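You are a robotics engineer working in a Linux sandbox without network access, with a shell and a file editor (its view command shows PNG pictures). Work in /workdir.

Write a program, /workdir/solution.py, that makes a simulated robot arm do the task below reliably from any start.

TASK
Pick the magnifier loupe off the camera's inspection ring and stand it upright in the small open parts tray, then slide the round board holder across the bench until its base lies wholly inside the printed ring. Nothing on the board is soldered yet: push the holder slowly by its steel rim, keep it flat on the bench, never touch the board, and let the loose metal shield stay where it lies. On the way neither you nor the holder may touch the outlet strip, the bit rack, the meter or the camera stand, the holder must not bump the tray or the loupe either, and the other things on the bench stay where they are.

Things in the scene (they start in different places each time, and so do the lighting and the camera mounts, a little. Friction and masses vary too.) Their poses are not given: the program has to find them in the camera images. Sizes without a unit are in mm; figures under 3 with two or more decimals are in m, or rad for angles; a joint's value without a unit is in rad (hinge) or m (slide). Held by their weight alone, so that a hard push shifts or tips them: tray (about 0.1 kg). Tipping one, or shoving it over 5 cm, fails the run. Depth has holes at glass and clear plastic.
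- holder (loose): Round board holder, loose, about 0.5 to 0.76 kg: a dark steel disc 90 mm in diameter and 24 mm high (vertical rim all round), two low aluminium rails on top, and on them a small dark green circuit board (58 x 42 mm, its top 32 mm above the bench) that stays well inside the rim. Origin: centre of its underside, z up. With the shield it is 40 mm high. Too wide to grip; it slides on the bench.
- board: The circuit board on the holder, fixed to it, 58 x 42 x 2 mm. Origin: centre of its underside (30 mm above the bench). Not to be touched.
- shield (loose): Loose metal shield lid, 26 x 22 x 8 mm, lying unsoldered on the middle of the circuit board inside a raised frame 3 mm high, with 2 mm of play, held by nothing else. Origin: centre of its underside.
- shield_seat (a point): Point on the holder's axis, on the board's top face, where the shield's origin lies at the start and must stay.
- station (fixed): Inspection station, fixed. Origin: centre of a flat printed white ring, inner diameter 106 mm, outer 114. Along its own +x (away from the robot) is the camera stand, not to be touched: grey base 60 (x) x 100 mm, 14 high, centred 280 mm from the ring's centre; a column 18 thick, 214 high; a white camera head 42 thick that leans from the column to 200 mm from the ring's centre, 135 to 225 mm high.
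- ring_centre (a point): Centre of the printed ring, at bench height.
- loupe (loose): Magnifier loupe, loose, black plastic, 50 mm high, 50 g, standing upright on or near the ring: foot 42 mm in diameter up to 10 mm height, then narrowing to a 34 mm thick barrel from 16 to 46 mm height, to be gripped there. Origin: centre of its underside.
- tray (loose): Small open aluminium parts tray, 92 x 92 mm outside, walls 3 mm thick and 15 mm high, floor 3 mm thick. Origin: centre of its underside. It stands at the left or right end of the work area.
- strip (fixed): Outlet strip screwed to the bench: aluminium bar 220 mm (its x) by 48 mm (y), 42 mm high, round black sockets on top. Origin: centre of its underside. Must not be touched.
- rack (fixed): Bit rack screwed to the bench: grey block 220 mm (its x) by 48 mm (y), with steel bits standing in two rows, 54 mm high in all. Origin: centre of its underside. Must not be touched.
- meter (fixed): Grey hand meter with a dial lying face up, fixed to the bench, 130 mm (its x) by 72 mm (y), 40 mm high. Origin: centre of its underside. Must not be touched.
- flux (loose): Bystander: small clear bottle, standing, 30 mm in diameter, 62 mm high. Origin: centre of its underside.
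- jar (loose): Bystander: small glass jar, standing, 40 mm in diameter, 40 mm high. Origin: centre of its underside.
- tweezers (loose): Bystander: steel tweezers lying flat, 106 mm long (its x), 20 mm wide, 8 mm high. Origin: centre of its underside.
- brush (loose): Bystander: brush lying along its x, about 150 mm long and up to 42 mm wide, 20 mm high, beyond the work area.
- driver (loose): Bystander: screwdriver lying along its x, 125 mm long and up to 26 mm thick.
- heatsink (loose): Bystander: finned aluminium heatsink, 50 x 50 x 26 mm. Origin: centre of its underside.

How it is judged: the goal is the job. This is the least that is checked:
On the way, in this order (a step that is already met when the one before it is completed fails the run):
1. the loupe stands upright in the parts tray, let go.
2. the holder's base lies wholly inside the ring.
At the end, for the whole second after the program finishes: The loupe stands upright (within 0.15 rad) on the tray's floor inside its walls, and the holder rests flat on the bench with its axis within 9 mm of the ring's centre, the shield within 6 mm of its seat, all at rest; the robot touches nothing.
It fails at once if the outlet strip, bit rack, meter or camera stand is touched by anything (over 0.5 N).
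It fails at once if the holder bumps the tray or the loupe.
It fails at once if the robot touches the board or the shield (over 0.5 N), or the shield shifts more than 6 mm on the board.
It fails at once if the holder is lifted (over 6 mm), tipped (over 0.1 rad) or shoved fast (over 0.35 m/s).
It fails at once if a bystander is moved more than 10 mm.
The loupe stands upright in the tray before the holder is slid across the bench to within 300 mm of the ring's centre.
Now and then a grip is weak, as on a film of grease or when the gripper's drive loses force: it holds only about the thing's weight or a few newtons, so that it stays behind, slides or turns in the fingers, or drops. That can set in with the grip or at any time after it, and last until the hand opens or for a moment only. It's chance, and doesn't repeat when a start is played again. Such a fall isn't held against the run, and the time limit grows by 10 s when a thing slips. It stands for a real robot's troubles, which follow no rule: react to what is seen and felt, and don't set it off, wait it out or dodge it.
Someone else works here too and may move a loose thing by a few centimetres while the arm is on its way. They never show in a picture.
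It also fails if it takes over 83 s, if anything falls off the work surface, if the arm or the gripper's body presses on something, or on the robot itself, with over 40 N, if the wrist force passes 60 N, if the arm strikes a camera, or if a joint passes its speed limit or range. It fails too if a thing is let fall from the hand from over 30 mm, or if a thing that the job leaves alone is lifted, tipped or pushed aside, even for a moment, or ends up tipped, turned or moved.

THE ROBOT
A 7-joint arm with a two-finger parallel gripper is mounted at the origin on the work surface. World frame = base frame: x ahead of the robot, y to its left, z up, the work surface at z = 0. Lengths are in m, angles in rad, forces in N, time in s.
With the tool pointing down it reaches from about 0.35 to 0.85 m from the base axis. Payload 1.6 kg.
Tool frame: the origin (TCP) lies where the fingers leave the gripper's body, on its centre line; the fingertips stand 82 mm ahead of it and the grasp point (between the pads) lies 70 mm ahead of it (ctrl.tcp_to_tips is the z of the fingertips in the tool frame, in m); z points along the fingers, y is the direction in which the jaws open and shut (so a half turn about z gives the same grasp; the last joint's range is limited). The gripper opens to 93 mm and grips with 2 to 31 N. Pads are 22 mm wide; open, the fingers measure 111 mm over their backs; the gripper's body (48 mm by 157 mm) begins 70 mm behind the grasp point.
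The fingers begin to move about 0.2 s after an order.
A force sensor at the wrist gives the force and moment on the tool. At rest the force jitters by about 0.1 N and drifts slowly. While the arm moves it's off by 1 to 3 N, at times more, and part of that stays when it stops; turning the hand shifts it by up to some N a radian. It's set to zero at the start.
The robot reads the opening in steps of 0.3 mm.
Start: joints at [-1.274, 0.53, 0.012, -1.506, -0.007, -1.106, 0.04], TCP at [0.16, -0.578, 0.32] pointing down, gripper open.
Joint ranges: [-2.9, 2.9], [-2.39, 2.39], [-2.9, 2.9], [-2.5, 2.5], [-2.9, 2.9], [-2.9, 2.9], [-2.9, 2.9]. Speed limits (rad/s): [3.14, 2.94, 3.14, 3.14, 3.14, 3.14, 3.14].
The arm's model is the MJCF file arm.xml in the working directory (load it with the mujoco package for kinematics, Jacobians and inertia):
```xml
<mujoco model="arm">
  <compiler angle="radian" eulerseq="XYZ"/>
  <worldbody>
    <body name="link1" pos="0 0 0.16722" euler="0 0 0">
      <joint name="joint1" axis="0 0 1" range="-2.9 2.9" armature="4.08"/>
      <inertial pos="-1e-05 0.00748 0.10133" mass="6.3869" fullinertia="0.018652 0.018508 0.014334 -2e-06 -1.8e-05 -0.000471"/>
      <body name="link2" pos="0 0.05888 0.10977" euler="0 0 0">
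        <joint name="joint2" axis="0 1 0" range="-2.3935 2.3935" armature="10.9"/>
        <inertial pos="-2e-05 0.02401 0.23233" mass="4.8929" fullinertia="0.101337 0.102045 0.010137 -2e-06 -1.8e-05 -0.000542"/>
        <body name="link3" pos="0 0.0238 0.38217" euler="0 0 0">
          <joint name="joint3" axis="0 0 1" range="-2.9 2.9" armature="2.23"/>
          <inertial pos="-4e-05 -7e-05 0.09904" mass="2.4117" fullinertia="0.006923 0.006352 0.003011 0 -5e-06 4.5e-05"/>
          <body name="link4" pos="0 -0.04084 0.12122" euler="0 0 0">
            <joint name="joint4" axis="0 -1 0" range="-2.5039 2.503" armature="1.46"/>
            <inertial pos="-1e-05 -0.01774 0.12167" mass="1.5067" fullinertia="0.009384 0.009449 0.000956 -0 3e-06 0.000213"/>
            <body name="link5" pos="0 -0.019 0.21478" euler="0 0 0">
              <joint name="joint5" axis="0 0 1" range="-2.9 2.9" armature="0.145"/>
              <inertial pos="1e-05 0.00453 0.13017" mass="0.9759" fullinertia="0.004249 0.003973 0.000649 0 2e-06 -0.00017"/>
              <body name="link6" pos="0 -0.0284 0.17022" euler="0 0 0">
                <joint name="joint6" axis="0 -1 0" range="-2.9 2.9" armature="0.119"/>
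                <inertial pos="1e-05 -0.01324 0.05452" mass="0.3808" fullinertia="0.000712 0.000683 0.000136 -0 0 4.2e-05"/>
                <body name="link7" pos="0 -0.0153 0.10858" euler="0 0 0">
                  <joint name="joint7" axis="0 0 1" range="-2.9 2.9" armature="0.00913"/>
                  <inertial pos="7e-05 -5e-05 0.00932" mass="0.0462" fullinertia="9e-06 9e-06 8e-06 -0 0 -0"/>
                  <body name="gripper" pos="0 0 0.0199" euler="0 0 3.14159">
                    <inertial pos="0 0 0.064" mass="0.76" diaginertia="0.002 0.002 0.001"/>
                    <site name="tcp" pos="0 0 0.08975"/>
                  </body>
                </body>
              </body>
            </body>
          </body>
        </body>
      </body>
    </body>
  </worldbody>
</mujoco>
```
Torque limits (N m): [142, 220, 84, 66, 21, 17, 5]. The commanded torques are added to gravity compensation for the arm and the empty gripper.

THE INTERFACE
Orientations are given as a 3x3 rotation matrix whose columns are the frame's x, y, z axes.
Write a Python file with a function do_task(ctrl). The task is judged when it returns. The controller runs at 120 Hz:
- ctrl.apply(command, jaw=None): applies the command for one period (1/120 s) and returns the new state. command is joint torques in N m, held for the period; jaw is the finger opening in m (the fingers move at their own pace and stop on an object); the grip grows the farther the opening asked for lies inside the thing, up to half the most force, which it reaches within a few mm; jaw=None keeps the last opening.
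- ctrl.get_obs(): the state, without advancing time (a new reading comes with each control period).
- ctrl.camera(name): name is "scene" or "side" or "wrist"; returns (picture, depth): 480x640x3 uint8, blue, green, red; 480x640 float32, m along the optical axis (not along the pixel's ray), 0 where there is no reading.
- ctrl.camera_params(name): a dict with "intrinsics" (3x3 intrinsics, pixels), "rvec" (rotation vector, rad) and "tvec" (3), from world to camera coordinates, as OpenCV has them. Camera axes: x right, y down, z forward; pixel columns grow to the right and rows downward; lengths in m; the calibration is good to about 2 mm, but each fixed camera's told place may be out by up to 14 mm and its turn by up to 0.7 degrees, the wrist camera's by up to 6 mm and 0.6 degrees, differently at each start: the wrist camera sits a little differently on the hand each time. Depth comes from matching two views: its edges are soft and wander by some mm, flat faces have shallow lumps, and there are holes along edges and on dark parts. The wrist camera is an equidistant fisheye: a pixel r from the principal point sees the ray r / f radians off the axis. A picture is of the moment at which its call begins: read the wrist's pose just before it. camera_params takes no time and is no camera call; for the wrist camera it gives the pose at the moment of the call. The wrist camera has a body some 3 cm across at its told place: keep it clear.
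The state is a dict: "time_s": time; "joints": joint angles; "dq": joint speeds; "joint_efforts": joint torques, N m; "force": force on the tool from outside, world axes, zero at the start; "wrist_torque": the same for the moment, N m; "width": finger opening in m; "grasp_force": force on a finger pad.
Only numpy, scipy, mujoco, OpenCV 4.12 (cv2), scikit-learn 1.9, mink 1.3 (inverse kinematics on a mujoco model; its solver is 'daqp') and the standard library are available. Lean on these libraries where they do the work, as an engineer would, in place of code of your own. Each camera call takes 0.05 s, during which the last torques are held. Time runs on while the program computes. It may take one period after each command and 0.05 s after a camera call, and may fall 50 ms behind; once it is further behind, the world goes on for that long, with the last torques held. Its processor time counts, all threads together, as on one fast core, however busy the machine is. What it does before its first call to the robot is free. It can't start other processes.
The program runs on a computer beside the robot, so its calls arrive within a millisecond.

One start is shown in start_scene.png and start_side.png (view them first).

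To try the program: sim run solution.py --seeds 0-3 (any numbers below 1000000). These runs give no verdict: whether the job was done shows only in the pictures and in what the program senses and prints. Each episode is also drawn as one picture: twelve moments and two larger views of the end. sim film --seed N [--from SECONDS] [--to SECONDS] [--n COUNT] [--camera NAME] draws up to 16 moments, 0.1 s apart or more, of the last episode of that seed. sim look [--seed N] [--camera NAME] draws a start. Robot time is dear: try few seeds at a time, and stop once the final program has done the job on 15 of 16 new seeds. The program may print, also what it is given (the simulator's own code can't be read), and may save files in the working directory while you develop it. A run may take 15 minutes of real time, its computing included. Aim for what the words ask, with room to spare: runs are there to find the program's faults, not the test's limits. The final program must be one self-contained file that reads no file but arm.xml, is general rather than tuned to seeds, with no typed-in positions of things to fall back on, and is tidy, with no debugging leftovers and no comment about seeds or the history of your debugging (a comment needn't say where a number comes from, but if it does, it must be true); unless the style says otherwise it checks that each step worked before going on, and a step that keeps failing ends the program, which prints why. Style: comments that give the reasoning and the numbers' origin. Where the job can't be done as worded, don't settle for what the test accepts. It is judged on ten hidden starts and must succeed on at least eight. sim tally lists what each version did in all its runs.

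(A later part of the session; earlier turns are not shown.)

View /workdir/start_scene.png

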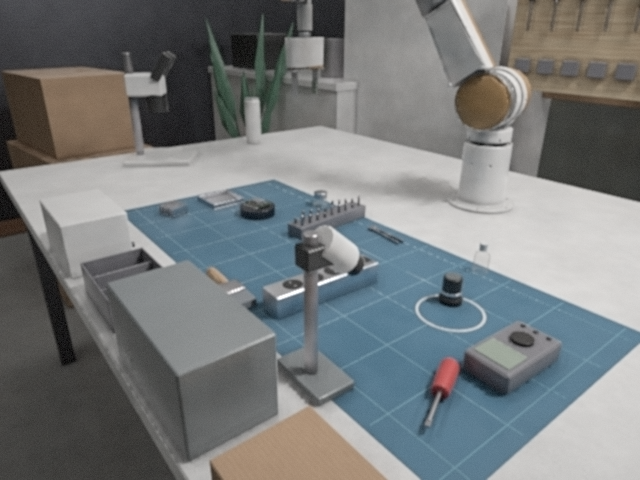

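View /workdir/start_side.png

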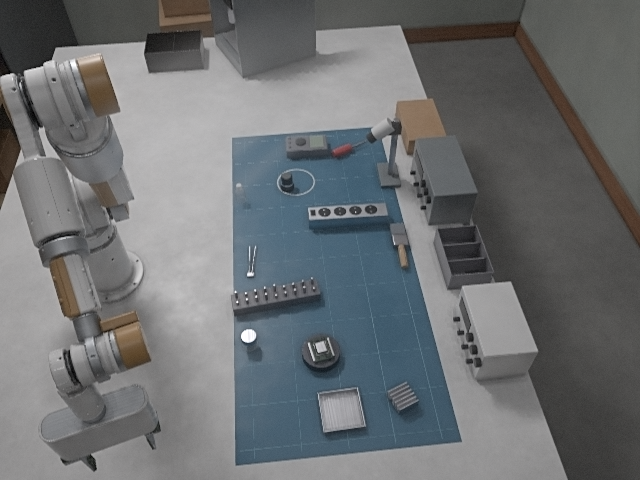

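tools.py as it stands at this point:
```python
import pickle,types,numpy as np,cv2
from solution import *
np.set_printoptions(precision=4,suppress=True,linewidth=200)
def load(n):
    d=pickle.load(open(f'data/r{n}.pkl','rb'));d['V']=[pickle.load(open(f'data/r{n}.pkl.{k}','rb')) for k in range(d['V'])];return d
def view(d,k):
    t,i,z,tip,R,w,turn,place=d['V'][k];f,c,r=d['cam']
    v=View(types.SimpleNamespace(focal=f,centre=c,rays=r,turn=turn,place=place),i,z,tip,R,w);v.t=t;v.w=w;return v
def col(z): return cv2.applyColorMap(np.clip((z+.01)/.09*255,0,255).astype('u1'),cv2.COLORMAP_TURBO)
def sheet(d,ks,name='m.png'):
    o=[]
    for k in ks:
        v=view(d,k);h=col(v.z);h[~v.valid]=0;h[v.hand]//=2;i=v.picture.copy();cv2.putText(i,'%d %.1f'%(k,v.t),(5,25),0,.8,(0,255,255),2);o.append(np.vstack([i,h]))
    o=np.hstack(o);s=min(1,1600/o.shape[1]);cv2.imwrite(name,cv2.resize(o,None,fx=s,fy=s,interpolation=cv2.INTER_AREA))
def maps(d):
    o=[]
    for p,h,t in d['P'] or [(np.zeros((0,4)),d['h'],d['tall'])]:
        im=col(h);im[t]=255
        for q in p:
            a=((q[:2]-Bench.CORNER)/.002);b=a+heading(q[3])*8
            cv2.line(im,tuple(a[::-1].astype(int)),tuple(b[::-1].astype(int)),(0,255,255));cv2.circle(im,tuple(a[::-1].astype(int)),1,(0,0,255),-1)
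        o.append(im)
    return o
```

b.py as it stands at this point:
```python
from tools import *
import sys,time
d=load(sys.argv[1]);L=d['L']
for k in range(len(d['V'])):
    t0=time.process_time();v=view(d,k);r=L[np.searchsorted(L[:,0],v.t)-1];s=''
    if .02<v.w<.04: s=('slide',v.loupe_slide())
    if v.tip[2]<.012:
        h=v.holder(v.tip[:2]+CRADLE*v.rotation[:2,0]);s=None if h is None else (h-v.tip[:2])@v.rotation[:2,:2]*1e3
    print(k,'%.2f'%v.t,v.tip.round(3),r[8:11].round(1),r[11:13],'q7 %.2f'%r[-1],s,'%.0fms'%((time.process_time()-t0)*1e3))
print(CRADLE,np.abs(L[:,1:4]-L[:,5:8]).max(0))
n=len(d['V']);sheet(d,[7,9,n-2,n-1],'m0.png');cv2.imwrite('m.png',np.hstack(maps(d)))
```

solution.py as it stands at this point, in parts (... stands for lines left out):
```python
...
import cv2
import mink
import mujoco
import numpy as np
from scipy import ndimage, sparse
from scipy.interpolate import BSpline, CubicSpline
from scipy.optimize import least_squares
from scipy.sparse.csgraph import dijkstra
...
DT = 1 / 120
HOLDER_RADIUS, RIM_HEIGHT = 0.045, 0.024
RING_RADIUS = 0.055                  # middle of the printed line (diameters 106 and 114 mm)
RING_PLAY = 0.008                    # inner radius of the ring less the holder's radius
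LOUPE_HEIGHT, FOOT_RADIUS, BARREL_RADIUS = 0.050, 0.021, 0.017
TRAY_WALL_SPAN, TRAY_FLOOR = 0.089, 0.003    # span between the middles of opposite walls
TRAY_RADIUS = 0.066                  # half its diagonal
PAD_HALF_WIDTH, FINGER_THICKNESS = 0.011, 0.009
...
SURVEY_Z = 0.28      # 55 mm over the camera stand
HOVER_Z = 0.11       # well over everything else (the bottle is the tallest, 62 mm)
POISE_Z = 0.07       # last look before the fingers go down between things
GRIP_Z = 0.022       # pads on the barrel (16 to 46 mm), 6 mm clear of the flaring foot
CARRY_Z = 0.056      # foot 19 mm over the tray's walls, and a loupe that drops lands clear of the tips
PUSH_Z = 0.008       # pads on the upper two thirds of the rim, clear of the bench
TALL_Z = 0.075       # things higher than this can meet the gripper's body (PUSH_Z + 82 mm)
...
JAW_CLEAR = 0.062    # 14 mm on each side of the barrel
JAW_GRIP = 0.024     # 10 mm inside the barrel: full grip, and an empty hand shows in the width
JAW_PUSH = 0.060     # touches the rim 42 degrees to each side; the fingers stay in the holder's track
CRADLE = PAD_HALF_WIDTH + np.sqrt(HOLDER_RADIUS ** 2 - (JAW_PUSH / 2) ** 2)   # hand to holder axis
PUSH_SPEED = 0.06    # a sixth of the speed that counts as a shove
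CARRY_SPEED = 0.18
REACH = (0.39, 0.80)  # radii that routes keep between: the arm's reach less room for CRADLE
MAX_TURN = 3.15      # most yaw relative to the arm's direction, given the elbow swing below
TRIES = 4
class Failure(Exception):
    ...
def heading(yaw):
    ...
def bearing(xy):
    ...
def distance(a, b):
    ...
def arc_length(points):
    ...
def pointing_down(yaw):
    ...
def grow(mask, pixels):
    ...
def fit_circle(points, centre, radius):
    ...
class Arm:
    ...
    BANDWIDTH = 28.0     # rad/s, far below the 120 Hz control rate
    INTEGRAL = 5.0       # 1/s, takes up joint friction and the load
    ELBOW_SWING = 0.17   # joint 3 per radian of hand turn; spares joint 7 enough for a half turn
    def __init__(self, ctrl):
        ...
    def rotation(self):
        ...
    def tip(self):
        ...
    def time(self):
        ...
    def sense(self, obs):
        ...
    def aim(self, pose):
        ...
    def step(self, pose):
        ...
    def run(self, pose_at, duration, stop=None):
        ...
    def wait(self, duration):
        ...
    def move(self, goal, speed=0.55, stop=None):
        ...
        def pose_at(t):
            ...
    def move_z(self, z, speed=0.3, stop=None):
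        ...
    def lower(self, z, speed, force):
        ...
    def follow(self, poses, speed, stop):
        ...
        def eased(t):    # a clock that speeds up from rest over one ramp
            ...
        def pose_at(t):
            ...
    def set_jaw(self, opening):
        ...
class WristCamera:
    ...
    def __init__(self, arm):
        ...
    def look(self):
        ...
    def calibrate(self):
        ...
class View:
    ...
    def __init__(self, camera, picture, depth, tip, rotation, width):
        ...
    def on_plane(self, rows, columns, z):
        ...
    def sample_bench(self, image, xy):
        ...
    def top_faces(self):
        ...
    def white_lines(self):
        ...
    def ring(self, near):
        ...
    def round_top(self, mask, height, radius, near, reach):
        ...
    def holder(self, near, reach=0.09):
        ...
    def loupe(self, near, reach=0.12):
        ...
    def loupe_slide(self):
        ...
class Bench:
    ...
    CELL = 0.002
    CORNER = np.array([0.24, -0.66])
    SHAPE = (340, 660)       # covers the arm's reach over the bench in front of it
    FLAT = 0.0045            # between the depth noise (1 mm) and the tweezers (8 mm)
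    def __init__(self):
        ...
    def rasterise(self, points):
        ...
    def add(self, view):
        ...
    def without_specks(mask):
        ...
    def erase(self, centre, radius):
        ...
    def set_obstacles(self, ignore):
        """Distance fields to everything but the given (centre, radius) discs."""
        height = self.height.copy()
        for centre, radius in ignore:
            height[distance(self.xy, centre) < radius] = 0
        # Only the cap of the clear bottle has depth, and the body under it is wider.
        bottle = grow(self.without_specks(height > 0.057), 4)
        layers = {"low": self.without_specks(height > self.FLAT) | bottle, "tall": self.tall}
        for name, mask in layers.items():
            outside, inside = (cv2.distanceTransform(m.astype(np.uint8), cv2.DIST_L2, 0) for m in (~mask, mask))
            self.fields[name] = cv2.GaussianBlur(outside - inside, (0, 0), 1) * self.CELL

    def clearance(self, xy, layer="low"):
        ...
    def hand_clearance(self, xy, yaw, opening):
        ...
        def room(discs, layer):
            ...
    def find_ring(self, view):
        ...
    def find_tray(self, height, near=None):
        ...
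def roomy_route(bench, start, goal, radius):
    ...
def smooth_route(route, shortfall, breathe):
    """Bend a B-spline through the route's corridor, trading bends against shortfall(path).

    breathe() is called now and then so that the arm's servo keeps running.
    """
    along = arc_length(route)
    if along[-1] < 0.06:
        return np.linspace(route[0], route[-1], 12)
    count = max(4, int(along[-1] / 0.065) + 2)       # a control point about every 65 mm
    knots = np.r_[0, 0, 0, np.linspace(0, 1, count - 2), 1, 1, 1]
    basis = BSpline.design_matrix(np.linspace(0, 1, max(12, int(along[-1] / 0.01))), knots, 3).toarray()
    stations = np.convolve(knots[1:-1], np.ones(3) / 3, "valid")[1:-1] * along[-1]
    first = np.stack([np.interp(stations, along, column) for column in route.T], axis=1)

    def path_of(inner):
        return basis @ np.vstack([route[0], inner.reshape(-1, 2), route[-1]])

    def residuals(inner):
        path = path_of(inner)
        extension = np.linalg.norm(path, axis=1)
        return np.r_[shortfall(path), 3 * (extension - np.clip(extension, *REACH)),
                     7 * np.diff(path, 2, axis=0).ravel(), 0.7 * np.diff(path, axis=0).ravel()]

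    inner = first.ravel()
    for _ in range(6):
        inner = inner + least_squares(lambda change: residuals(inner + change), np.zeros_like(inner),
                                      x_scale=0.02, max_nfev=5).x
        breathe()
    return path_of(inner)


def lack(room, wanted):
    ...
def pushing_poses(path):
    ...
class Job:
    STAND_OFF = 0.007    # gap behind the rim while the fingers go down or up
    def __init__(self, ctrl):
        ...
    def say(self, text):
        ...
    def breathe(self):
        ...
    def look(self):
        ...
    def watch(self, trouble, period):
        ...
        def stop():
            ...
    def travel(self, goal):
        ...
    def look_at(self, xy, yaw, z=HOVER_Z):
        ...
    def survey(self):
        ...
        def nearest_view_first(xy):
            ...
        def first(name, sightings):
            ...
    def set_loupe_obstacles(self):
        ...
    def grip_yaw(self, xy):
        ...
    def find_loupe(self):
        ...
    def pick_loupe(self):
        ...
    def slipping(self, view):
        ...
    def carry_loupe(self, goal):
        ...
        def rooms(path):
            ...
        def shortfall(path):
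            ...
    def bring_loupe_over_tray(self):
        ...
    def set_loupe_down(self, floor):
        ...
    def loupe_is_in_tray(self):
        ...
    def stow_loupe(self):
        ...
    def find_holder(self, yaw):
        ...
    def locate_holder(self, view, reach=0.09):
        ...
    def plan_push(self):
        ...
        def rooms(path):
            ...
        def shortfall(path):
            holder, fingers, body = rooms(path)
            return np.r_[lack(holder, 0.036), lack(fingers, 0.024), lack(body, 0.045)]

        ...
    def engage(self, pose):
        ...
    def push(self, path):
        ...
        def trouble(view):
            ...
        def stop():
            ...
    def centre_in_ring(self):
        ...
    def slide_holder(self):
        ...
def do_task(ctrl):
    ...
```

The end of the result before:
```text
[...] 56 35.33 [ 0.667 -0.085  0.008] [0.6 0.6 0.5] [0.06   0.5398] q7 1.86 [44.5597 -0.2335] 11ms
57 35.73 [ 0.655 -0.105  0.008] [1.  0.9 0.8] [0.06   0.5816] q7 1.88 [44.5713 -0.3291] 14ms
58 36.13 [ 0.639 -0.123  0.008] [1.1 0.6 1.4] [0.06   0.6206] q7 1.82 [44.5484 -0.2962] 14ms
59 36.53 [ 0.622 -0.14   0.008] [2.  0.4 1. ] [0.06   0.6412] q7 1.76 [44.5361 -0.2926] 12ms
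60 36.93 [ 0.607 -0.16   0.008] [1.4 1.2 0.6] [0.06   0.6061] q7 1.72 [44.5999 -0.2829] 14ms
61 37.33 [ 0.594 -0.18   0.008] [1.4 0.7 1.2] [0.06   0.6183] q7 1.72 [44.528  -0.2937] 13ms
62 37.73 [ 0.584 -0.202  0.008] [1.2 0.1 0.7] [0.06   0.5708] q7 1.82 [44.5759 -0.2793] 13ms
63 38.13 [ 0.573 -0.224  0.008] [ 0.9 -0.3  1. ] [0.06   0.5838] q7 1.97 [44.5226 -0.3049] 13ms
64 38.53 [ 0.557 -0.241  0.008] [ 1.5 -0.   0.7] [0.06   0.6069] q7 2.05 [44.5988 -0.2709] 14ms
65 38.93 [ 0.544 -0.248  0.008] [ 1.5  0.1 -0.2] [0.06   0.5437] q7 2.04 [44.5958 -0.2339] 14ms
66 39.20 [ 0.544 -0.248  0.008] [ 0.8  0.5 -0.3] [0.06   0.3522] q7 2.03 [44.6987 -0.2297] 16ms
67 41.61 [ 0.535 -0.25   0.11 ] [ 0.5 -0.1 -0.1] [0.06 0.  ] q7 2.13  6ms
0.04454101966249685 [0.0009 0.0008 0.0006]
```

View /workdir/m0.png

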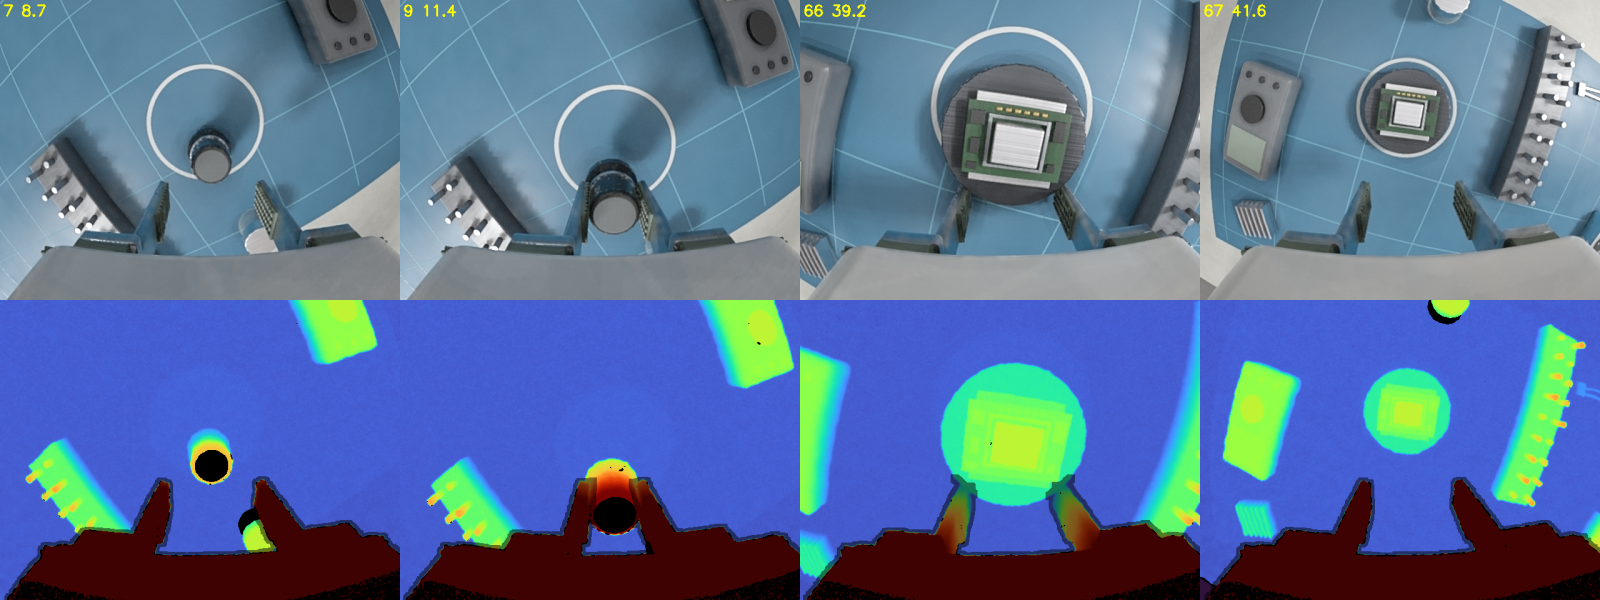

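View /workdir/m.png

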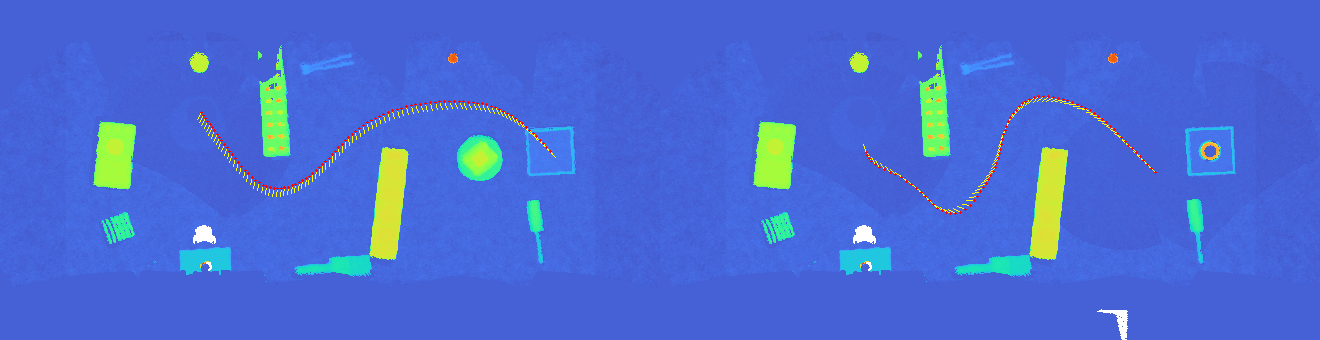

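```bash
cd /workdir; python - <<'E'
s=open('solution.py').read()
s=s.replace('''        layers = {"low": self.without_specks(height > self.FLAT) | bottle, "tall": self.tall}
''','''        # The pictures end within the stand's head, which goes on for 80 mm away from the robot.
        tall = cv2.dilate(self.tall.astype(np.uint8), np.ones((41, 1), np.uint8), anchor=(0, 40)) > 0
        layers = {"low": self.without_specks(height > self.FLAT) | bottle, "tall": tall}
''')
open('solution.py','w').write(s)
E
cat > c.py <<'E'
from tools import *
import solution,time,sys
d=load(79760);src=open('solution.py').read();o=[]
for w,n in ((7,6),(7,20),(18,6),(18,20)):
    g={};exec(src.replace('7 * np.diff(path, 2','%d * np.diff(path, 2'%w).replace('for _ in range(6):','for _ in range(%d):'%n),g)
    j=g['Job'].__new__(g['Job']);j.bench=g['Bench']();j.breathe=lambda:0
    _,j.bench.height,j.bench.tall=d['P'][1];j.holder=np.array([.556,.296]);j.ring=np.array([.488,-.267])
    t=time.process_time();p,r=j.plan_push();P=pushing_poses(p);print(w,n,r,time.process_time()-t,(j.bench.clearance(p)-.045).min(),[(a.min(),a.argmin()) for a in j.bench.hand_clearance(P[:,:2],P[:,3],.06)])
    o+=maps(dict(P=[(P,j.bench.height,j.bench.fields['tall']<0)]))
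cv2.imwrite('m.png',np.vstack([np.hstack(o[:2]),np.hstack(o[2:])]))
E
OMP_NUM_THREADS=1 python c.py
```

View /workdir/m.png

```text
7 6 0.016725692189590427 0.2376893349999999 0.016725692189590427 [(np.float64(0.02078495826848926), np.int64(70)), (np.float64(0.025534693291149428), np.int64(70))]
7 20 0.016782020097080366 0.7783193829999999 0.016782020097080366 [(np.float64(0.022867455801731874), np.int64(72)), (np.float64(0.02372535585293338), np.int64(72))]
18 6 0.015963568562049217 0.24188192799999975 0.015963568562049217 [(np.float64(0.02260181290189878), np.int64(74)), (np.float64(0.023435694456089146), np.int64(73))]
18 20 0.01606374220140648 0.4505447779999998 0.01606374220140648 [(np.float64(0.022603808339537967), np.int64(74)), (np.float64(0.023259621536005207), np.int64(73))]
```

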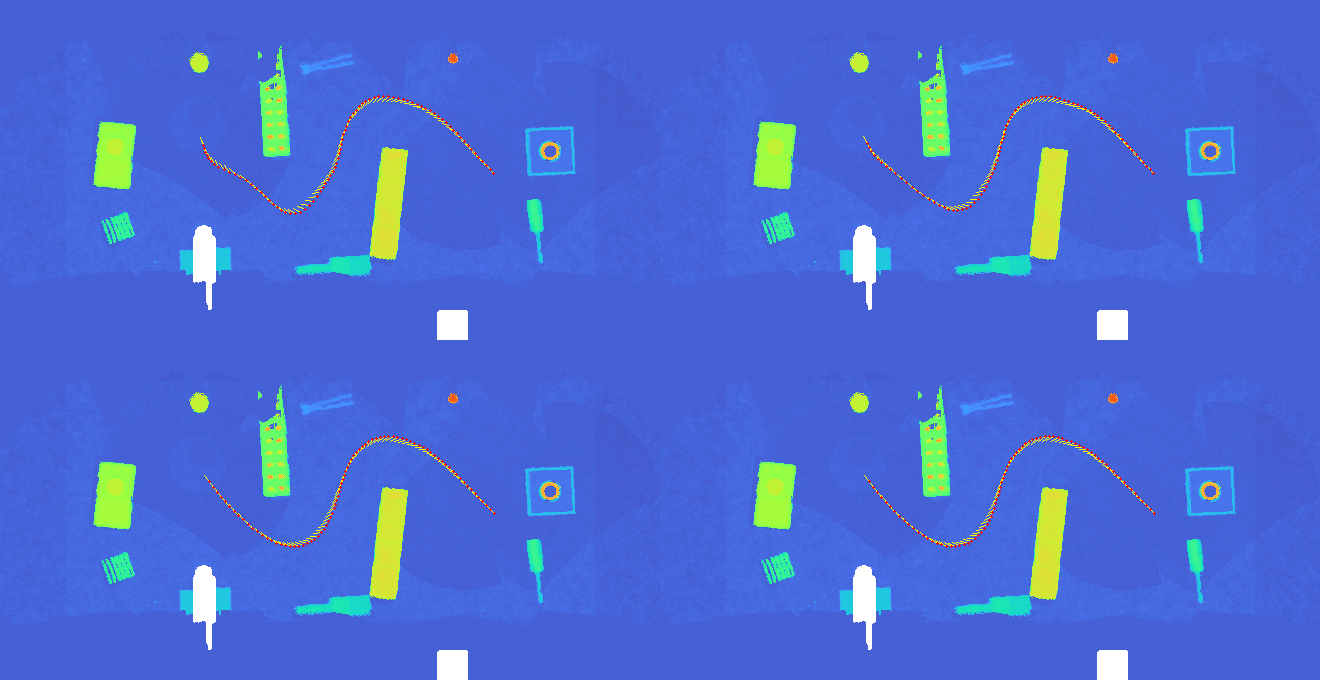

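```bash
cd /workdir; cat >> c.py <<'E'
print((j.bench.clearance(p)-.045).round(3)); print(j.bench.hand_clearance(P[:,:2],P[:,3],.06)); print(P[-8:])
cv2.imwrite('m.png',np.hstack([col(j.bench.fields[k]/3) for k in ('low','tall')]))
E
python c.py
```

View /workdir/m.png

```text
7 6 0.016725692189590427 0.7946714769999998 0.016725692189590427 [(np.float64(0.02078495826848926), np.int64(70)), (np.float64(0.025534693291149428), np.int64(70))]
7 20 0.016782020097080366 2.9892786080000002 0.016782020097080366 [(np.float64(0.022867455801731874), np.int64(72)), (np.float64(0.02372535585293338), np.int64(72))]
18 6 0.015963568562049217 0.9403214210000002 0.015963568562049217 [(np.float64(0.02260181290189878), np.int64(74)), (np.float64(0.023435694456089146), np.int64(73))]
18 20 0.01606374220140648 1.7747427070000006 0.01606374220140648 [(np.float64(0.022603808339537967), np.int64(74)), (np.float64(0.023259621536005207), np.int64(73))]
[0.052 0.059 0.066 0.072 0.066 0.059 0.053 0.048 0.043 0.039 0.036 0.034 0.033 0.032 0.033 0.034 0.035 0.036 0.037 0.038 0.038 0.038 0.037 0.037 0.036 0.035 0.035 0.034 0.034 0.033 0.033 0.033 0.032
 0.032 0.032 0.033 0.034 0.035 0.037 0.039 0.042 0.044 0.043 0.04  0.037 0.035 0.034 0.033 0.032 0.032 0.033 0.034 0.035 0.036 0.037 0.038 0.039 0.04  0.04  0.041 0.041 0.041 0.039 0.037 0.034 0.031
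 0.028 0.024 0.02  0.017 0.016 0.016 0.017 0.021 0.025 0.032 0.04  0.048 0.055 0.063 0.07  0.069 0.059]
(array([0.0308, 0.0381, 0.0448, 0.052 , 0.0587, 0.0664, 0.0747, 0.0824, 0.0832, 0.0768, 0.0706, 0.0651, 0.0604, 0.0566, 0.0536, 0.0513, 0.0499, 0.0492, 0.0493, 0.05  , 0.0513, 0.0532, 0.0553, 0.0573,
       0.0595, 0.062 , 0.0635, 0.0573, 0.051 , 0.0462, 0.0425, 0.0418, 0.044 , 0.0486, 0.053 , 0.0505, 0.0476, 0.0448, 0.0424, 0.0403, 0.0389, 0.0385, 0.0375, 0.038 , 0.0391, 0.0415, 0.0424, 0.0445,
       0.0466, 0.0498, 0.0526, 0.0559, 0.0563, 0.0572, 0.0585, 0.06  , 0.0617, 0.0635, 0.0651, 0.0665, 0.0675, 0.068 , 0.0677, 0.0669, 0.0656, 0.0638, 0.0617, 0.059 , 0.0547, 0.049 , 0.0433, 0.0371,
       0.0303, 0.0248, 0.0226, 0.0233, 0.0246, 0.029 , 0.0364, 0.0447, 0.0522, 0.0589, 0.0665]), array([0.1983, 0.2053, 0.2125, 0.2198, 0.2269, 0.2337, 0.2399, 0.2461, 0.2523, 0.2584, 0.2644, 0.2702, 0.276 , 0.2817, 0.2872, 0.2926, 0.2979, 0.3029, 0.3079, 0.3128, 0.3176, 0.3223, 0.3271, 0.3318,
       0.3365, 0.3411, 0.3456, 0.3416, 0.3346, 0.3275, 0.3205, 0.3135, 0.3064, 0.2993, 0.2922, 0.2851, 0.278 , 0.2709, 0.2637, 0.2565, 0.2493, 0.2421, 0.2348, 0.2275, 0.2202, 0.2128, 0.2053, 0.1979,
       0.1904, 0.1829, 0.1754, 0.168 , 0.1607, 0.1535, 0.1466, 0.1399, 0.1335, 0.1274, 0.1217, 0.1163, 0.1113, 0.1065, 0.1022, 0.0983, 0.0916, 0.08  , 0.069 , 0.0589, 0.0498, 0.0422, 0.0352, 0.0287,
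       0.0242, 0.0233, 0.026 , 0.0311, 0.0379, 0.0467, 0.0568, 0.0675, 0.0789, 0.0907, 0.1026]))
[[ 0.5922 -0.1813  0.008  -2.4325]
 [ 0.5832 -0.1903  0.008  -2.45  ]
 [ 0.5739 -0.1993  0.008  -2.4661]
 [ 0.5644 -0.208   0.008  -2.4808]
 [ 0.5547 -0.2166  0.008  -2.4943]
 [ 0.5447 -0.2249  0.008  -2.5035]
 [ 0.5343 -0.2328  0.008  -2.5064]
 [ 0.5239 -0.2406  0.008  -2.5064]]
```

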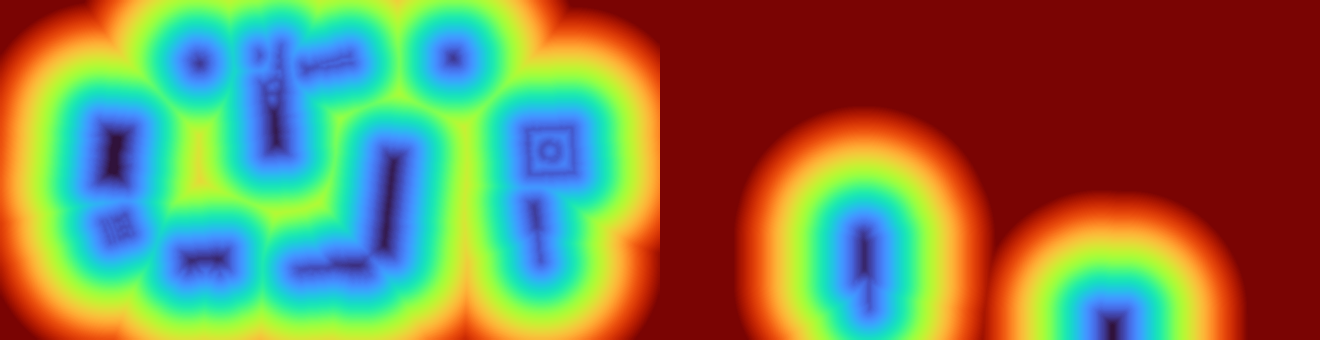

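```bash
cd /workdir; sed -i 's/7 \* np.diff(path, 2/16 * np.diff(path, 2/; s/lack(body, 0.045)/lack(body, 0.03)/' solution.py; grep -n "np.diff(path" solution.py; cat solution.py devtail.py > dev.py; time sim run dev.py --seeds 1-6
```

```text
532:                     16 * np.diff(path, 2, axis=0).ravel(), 0.7 * np.diff(path, axis=0).ravel()]
seed 1: ran (35.98 s, 0.21 s of it while the program computed)
  peaks (forces smoothed over 0.04 s; joint_speed as a share of its limit): {'wrist_N': 3.44, 'joint_speed': 0.51}
  printed:
      5.7 s  ring [0.488 0.295], loupe [0.477 0.296], holder [ 0.546 -0.293], tray [0.552 0.436]
     14.1 s  the loupe stands 0 mm from the middle of the tray
     16.9 s  pushing 0.680 m, least room 32 mm
     34.5 s  the holder stands 0.2 mm from the ring's centre
     34.5 s  done
    saved /workdir/data/r26083.pkl
seed 2: ran (41.33 s, 0.22 s of it while the program computed)
  peaks (forces smoothed over 0.04 s; joint_speed as a share of its limit): {'wrist_N': 16.38, 'joint_speed': 0.47}; upsets: ['tray was moved 19 mm at 6.3 s']
  printed:
      5.7 s  ring [0.534 0.284], loupe [0.535 0.308], holder [ 0.537 -0.285], tray [0.558 0.434]
      9.8 s  the loupe slipped; taking a new grip
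     18.9 s  the loupe stands 2 mm from the middle of the tray
     21.8 s  pushing 0.705 m, least room 23 mm
     39.8 s  the holder stands 0.4 mm from the ring's centre
     39.8 s  done
    saved /workdir/data/r64318.pkl
seed 3: ran (36.97 s, 0.34 s of it while the program computed)
  peaks (forces smoothed over 0.04 s; joint_speed as a share of its limit): {'wrist_N': 3.69, 'joint_speed': 0.61}; upsets: ['tray was moved 25 mm at 1.2 s']
  printed:
      5.8 s  ring [ 0.53  -0.266], loupe [ 0.558 -0.28 ], holder [0.496 0.272], tray [ 0.54  -0.414]
     15.4 s  the loupe stands 2 mm from the middle of the tray
     18.2 s  pushing 0.653 m, least room 25 mm
     35.4 s  the holder stands 0.2 mm from the ring's centre
     35.4 s  done
    saved /workdir/data/r83169.pkl
seed 4: ran (38.1 s, 0.34 s of it while the program computed)
  peaks (forces smoothed over 0.04 s; joint_speed as a share of its limit): {'wrist_N': 3.97, 'joint_speed': 0.68}
  printed:
      5.8 s  ring [ 0.532 -0.296], loupe [ 0.541 -0.306], holder [0.555 0.262], tray [ 0.538 -0.44 ]
     15.6 s  the loupe stands 0 mm from the middle of the tray
     18.4 s  pushing 0.704 m, least room 32 mm
     36.6 s  the holder stands 0.4 mm from the ring's centre
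     36.6 s  done
    saved /workdir/data/r26868.pkl
seed 5: ran (40.73 s, 0.27 s of it while the program computed)
  peaks (forces smoothed over 0.04 s; joint_speed as a share of its limit): {'wrist_N': 2.31, 'joint_speed': 0.55}
  printed:
      5.7 s  ring [ 0.56  -0.255], loupe [ 0.547 -0.235], holder [0.562 0.287], tray [0.558 0.432]
     18.8 s  the loupe stands 2 mm from the middle of the tray
     22.1 s  pushing 0.654 m, least room 27 mm
     39.2 s  the holder stands 0.2 mm from the ring's centre
     39.2 s  done
    saved /workdir/data/r61965.pkl
seed 6: ran (35.58 s, 0.22 s of it while the program computed)
  peaks (forces smoothed over 0.04 s; joint_speed as a share of its limit): {'wrist_N': 2.25, 'joint_speed': 0.51}
  printed:
      5.7 s  ring [0.494 0.253], loupe [0.472 0.235], holder [ 0.56  -0.262], tray [0.546 0.432]
     14.4 s  the loupe stands 0 mm from the middle of the tray
     17.2 s  pushing 0.634 m, least room 32 mm
     34.1 s  the holder stands 0.1 mm from the ring's centre
     34.1 s  done
    saved /workdir/data/r59985.pkl
seed 1 drawn, picture: /workdir/pics/film_11_1.png
seed 2 drawn, picture: /workdir/pics/film_11_2.png
seed 3 drawn, picture: /workdir/pics/film_11_3.png
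seed 4 drawn, picture: /workdir/pics/film_11_4.png
seed 5 drawn, picture: /workdir/pics/film_11_5.png
seed 6 drawn, picture: /workdir/pics/film_11_6.png
6 run

real	2m14.057s
user	0m0.029s
sys	0m0.015s
```

```bash
cd /workdir; python b.py 64318 | head -24; python - <<'E'
from tools import *
d=load(64318);L=d['L']
for r in L[(L[:,0]>8)&(L[:,0]<11.5)][::8]:print(r[[0,3,7,8,9,10,11,12]])
sheet(d,[7,8,9,10],'m0.png')
for n in (26083,83169):
  L=load(n)['L'];g=np.nonzero(L[:,12]>5)[0][-1];print(L[g-130:g+10:7][:,[0,3,7,10,12]])
E
```

View /workdir/m0.png

```text
0 0.20 [ 0.16  -0.578  0.238] [ 0.1 -0.2 -0.2] [0.0933 0.    ] q7 0.04  10ms
1 0.30 [ 0.16  -0.578  0.238] [-0.1 -0.2 -0.1] [0.0933 0.    ] q7 0.04  6ms
2 1.91 [ 0.54 -0.39  0.28] [-0.3 -0.1 -0.3] [0.0039 0.    ] q7 -0.55  4ms
3 3.00 [ 0.54 -0.13  0.28] [-0.  -0.2 -0.3] [0.0039 0.    ] q7 -0.18  3ms
4 4.10 [0.54 0.13 0.28] [ 0.1 -0.2  0.1] [0.0039 0.    ] q7 0.27  4ms
5 5.20 [0.54 0.39 0.28] [ 0.1 -0.1 -0.2] [0.0039 0.    ] q7 0.62  3ms
6 6.60 [0.491 0.283 0.11 ] [-0.5 -0.1 -0.1] [0.0621 0.    ] q7 0.02  4ms
7 7.20 [0.521 0.3   0.07 ] [-0.1 -0.1  0.1] [0.0621 0.    ] q7 0.03  3ms
8 9.41 [0.534 0.308 0.056] [-0.1  0.2  0.3] [0.0241 0.    ] q7 0.03 ('slide', np.float32(-0.011951946)) 12ms
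9 9.78 [0.534 0.308 0.056] [-0.1  0.1  0.2] [0.0241 0.    ] q7 0.03 ('slide', np.float32(-0.0115423165)) 10ms
10 11.70 [0.491 0.283 0.11 ] [-0.1  0.  -0.2] [0.0621 0.    ] q7 0.03  3ms
11 12.30 [0.521 0.3   0.07 ] [-0.   0.1 -0.2] [0.0621 0.    ] q7 0.03  3ms
12 14.51 [0.534 0.308 0.056] [ 0.  -0.1 -0.6] [ 0.0333 15.5002] q7 0.03 ('slide', np.float32(-0.00034628622)) 9ms
13 15.01 [0.538 0.317 0.056] [-0.9 -0.5 -0.4] [ 0.0333 15.5002] q7 0.03 ('slide', np.float32(-0.00031172298)) 9ms
14 15.32 [0.552 0.361 0.056] [-0.7 -0.2  0.5] [ 0.0333 15.5003] q7 0.03 ('slide', np.float32(-0.00031322427)) 12ms
15 15.62 [0.568 0.409 0.056] [ 0.5 -0.3  0.1] [ 0.0333 15.4997] q7 0.03 ('slide', np.float32(-0.00029994734)) 16ms
16 15.93 [0.574 0.426 0.056] [-0.1  0.9 -0.2] [ 0.0333 15.4999] q7 0.03 ('slide', np.float32(-0.00032516755)) 12ms
17 16.11 [0.574 0.426 0.056] [-0.3  0.4 -0.1] [ 0.0333 15.5001] q7 0.03 ('slide', np.float32(-0.00031235442)) 13ms
18 16.16 [0.574 0.426 0.056] [-0.4  0.2 -0. ] [ 0.0333 15.5   ] q7 0.03 ('slide', np.float32(-0.00024694018)) 11ms
19 18.82 [0.534 0.396 0.11 ] [ 0.3 -0.   0.2] [0.0621 0.    ] q7 0.03  4ms
20 21.48 [ 0.501 -0.32   0.11 ] [-0.2  0.2 -0.1] [0.06 0.  ] q7 -1.14  4ms
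21 22.33 [ 0.501 -0.322  0.05 ] [-0.2 -0.2 -0.3] [0.06 0.  ] q7 -1.16  6ms
22 24.43 [ 0.511 -0.312  0.008] [-1.2 -1.1  0.1] [0.06   0.4158] q7 -1.09 [44.4567 -0.1874] 16ms
23 24.83 [ 0.527 -0.296  0.008] [-1.2 -0.5 -0.1] [0.06   0.4229] q7 -1.09 [44.4553 -0.2173] 13ms
[8.0083 0.0361 0.0362 0.123  0.0338 0.7068 0.0621 0.    ]
[ 8.075   0.0308  0.0308 -0.5208  0.4853  0.7509  0.0621  0.    ]
[ 8.1417  0.0266  0.0266 -0.2195  0.0772  0.1749  0.0621  0.    ]
[ 8.2083  0.0237  0.0237 -0.2585  0.05   -0.351   0.0621  0.    ]
[ 8.275   0.0223  0.0224 -0.3432 -0.0722 -0.2101  0.0621  0.    ]
[ 8.3417  0.022   0.022  -0.2159  0.0291 -0.1486  0.0621  0.    ]
[ 8.4083  0.022   0.022   0.0249 -0.0045  0.0933  0.0621  0.    ]
[ 8.475   0.022   0.022   0.0316 -0.0398 -0.0512  0.0621  0.    ]
[ 8.5417  0.022   0.022  -0.0201  0.0225 -0.0309  0.0621  0.    ]
[ 8.6083  0.022   0.022  -0.0197 -0.1255 -0.106   0.0571  0.    ]
[ 8.675   0.022   0.022   0.0125  0.0485 -0.0256  0.0411  0.    ]
[ 8.7417  0.022   0.022  -0.0323 -0.0182 -0.1315  0.0335 15.5002]
[ 8.8083  0.022   0.022   0.0462 -0.1919 -0.0105  0.0335 15.5   ]
[ 8.875   0.022   0.0219  0.0229 -0.0758 -0.1618  0.0335 15.5   ]
[ 8.9417  0.0226  0.0223 -0.2493  0.0052 -1.178   0.0338  4.8593]
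[ 9.0083  0.0256  0.0251 -0.7292  0.1566 -0.5665  0.0335  1.2948]
[ 9.075   0.0314  0.0311 -0.3399 -0.0713 -0.6051  0.0335  1.3735]
[ 9.1417  0.0391  0.0389  0.3222 -0.9576 -0.4411  0.0335  1.373 ]
[ 9.2083  0.0468  0.0466  0.4097  0.051  -0.119   0.0314  1.3272]
[ 9.275   0.0526  0.0525  0.3594 -0.1885 -0.0253  0.0259  0.    ]
[9.3417 0.0555 0.0554 0.1768 0.2436 0.7579 0.0246 0.    ]
[ 9.4083  0.056   0.0559 -0.175   0.1999  0.1633  0.0241  0.    ]
[ 9.525   0.056   0.056  -0.3027 -0.108  -0.0025  0.0241  0.    ]
[ 9.5917  0.056   0.056  -0.2509  0.0016  0.1136  0.0241  0.    ]
[ 9.6583  0.056   0.056  -0.0064 -0.0369  0.2462  0.0241  0.    ]
[ 9.725   0.056   0.0561 -0.1098 -0.082   0.0577  0.0241  0.    ]
[ 9.8417  0.056   0.0561 -0.2035 -0.0578  0.2129  0.0241  0.    ]
[ 9.9083  0.0552  0.0555 -0.1149 -0.418   0.3165  0.0241  0.    ]
[ 9.975   0.0523  0.0528  0.1379 -0.6198  0.935   0.0241  0.    ]
[10.0417  0.0487  0.049  -3.891   0.1578 19.6844  0.0241  8.6932]
[10.1083  0.0487  0.0492 -1.0715  0.0089  9.1236  0.0241  4.1786]
[10.175   0.0487  0.0492 -1.4756 -0.0269 11.4867  0.0241  5.2354]
[10.2417  0.0487  0.0492 -1.7849 -0.2663 13.6078  0.0241  6.1812]
[10.3083  0.0487  0.0492 -1.9521 -0.3169 15.1743  0.0241  6.9675]
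[10.375   0.0487  0.0491 -2.3137 -0.5048 16.7758  0.0241  7.6878]
[10.4417  0.0487  0.0485  0.2172 -0.105  -0.2695  0.0322  0.    ]
[10.5083  0.0487  0.0482 -0.0264 -0.0198 -0.1949  0.0495  0.    ]
[10.575   0.0487  0.0482 -0.0713 -0.014  -0.2381  0.059   0.    ]
[10.6417  0.0487  0.0482 -0.1611 -0.0224 -0.1136  0.0613  0.    ]
[10.7083  0.0487  0.0482 -0.0057 -0.0092 -0.229   0.0618  0.    ]
[10.775   0.0487  0.0482 -0.1078  0.0072 -0.1342  0.0618  0.    ]
[10.8417  0.05    0.0494 -0.3531 -0.6738 -1.6796  0.0621  0.    ]
[10.9083  0.0585  0.0582 -0.1005 -0.4301 -1.0196  0.0621  0.    ]
[10.975   0.0743  0.0742  0.1584  0.6295  0.1044  0.0621  0.    ]
[11.0417  0.092   0.0921  0.1039  0.1652  1.0929  0.0621  0.    ]
[11.1083  0.105   0.1051 -1.3746  0.3385  2.1549  0.0621  0.    ]
[11.175   0.1098  0.1097 -0.0041  0.2812  0.8783  0.0621  0.    ]
[11.2417  0.11    0.1099  1.1579  0.7673  0.057   0.0621  0.    ]
[11.3083  0.11    0.1103  0.9404  0.4574  0.136   0.0621  0.    ]
[11.375   0.11    0.1104  0.7929 -0.9122  0.1125  0.0621  0.    ]
[11.4417  0.11    0.1103 -1.1139 -0.9125  0.0061  0.0621  0.    ]
[[11.4417  0.0537  0.054  -0.1695 15.5002]
 [11.5     0.0498  0.0501 -0.0692 15.5003]
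 [11.5583  0.0444  0.0446 -0.1419 15.5005]
 [11.6167  0.0386  0.0387 -0.9718 15.4998]
 [11.675   0.0337  0.0338 -1.2967 15.5002]
 [11.7333  0.0305  0.0305 -1.1867 15.5001]
 [11.7917  0.0293  0.0293 -0.9844 15.4999]
 [11.85    0.0292  0.0293 -0.4128 15.5002]
 [11.9083  0.0292  0.0292 -0.6522 15.5001]
 [11.9667  0.0292  0.0292 -0.5562 15.5001]
 [12.025   0.0291  0.0291 -0.5572 15.4998]
 [12.0833  0.0287  0.0288 -0.7273 15.5002]
 [12.1417  0.0281  0.0281 -0.6026 15.4998]
 [12.2     0.0272  0.0272 -0.3678 15.4999]
 [12.2583  0.0262  0.0262 -0.2809 15.4999]
 [12.3167  0.025   0.025   0.1554 15.4904]
 [12.375   0.0249  0.025   3.0592 15.4999]
 [12.4333  0.0249  0.025   3.1393 15.5   ]
 [12.4917  0.0249  0.025   3.3162 15.5   ]
 [12.55    0.0249  0.0249  0.2623  0.    ]]
[[12.85    0.0537  0.054  -0.58   15.5001]
 [12.9083  0.0497  0.0501 -0.9271 15.4998]
 [12.9667  0.0443  0.0445 -0.8894 15.5001]
 [13.025   0.0386  0.0387 -0.6625 15.5   ]
 [13.0833  0.0337  0.0338 -1.2925 15.5002]
 [13.1417  0.0306  0.0307 -1.4761 15.5003]
 [13.2     0.0294  0.0295 -1.2214 15.5001]
 [13.2583  0.0293  0.0294 -1.0058 15.4999]
 [13.3167  0.0293  0.0293 -0.8751 15.5   ]
 [13.375   0.0293  0.0293 -0.7834 15.5   ]
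 [13.4333  0.0292  0.0291 -0.8968 15.4997]
 [13.4917  0.0288  0.0288 -0.8465 15.4999]
 [13.55    0.0281  0.0282 -1.0933 15.4999]
 [13.6083  0.0272  0.0272 -1.5162 15.4998]
 [13.6667  0.0262  0.0262 -0.9064 15.5   ]
 [13.725   0.025   0.025  -1.0876 15.5001]
 [13.7833  0.0248  0.025   2.4406 15.4999]
 [13.8417  0.0248  0.025   2.6949 15.5001]
 [13.9     0.0248  0.025   2.6358 15.4998]
 [13.9583  0.0248  0.0249 -0.4796  0.    ]]
```

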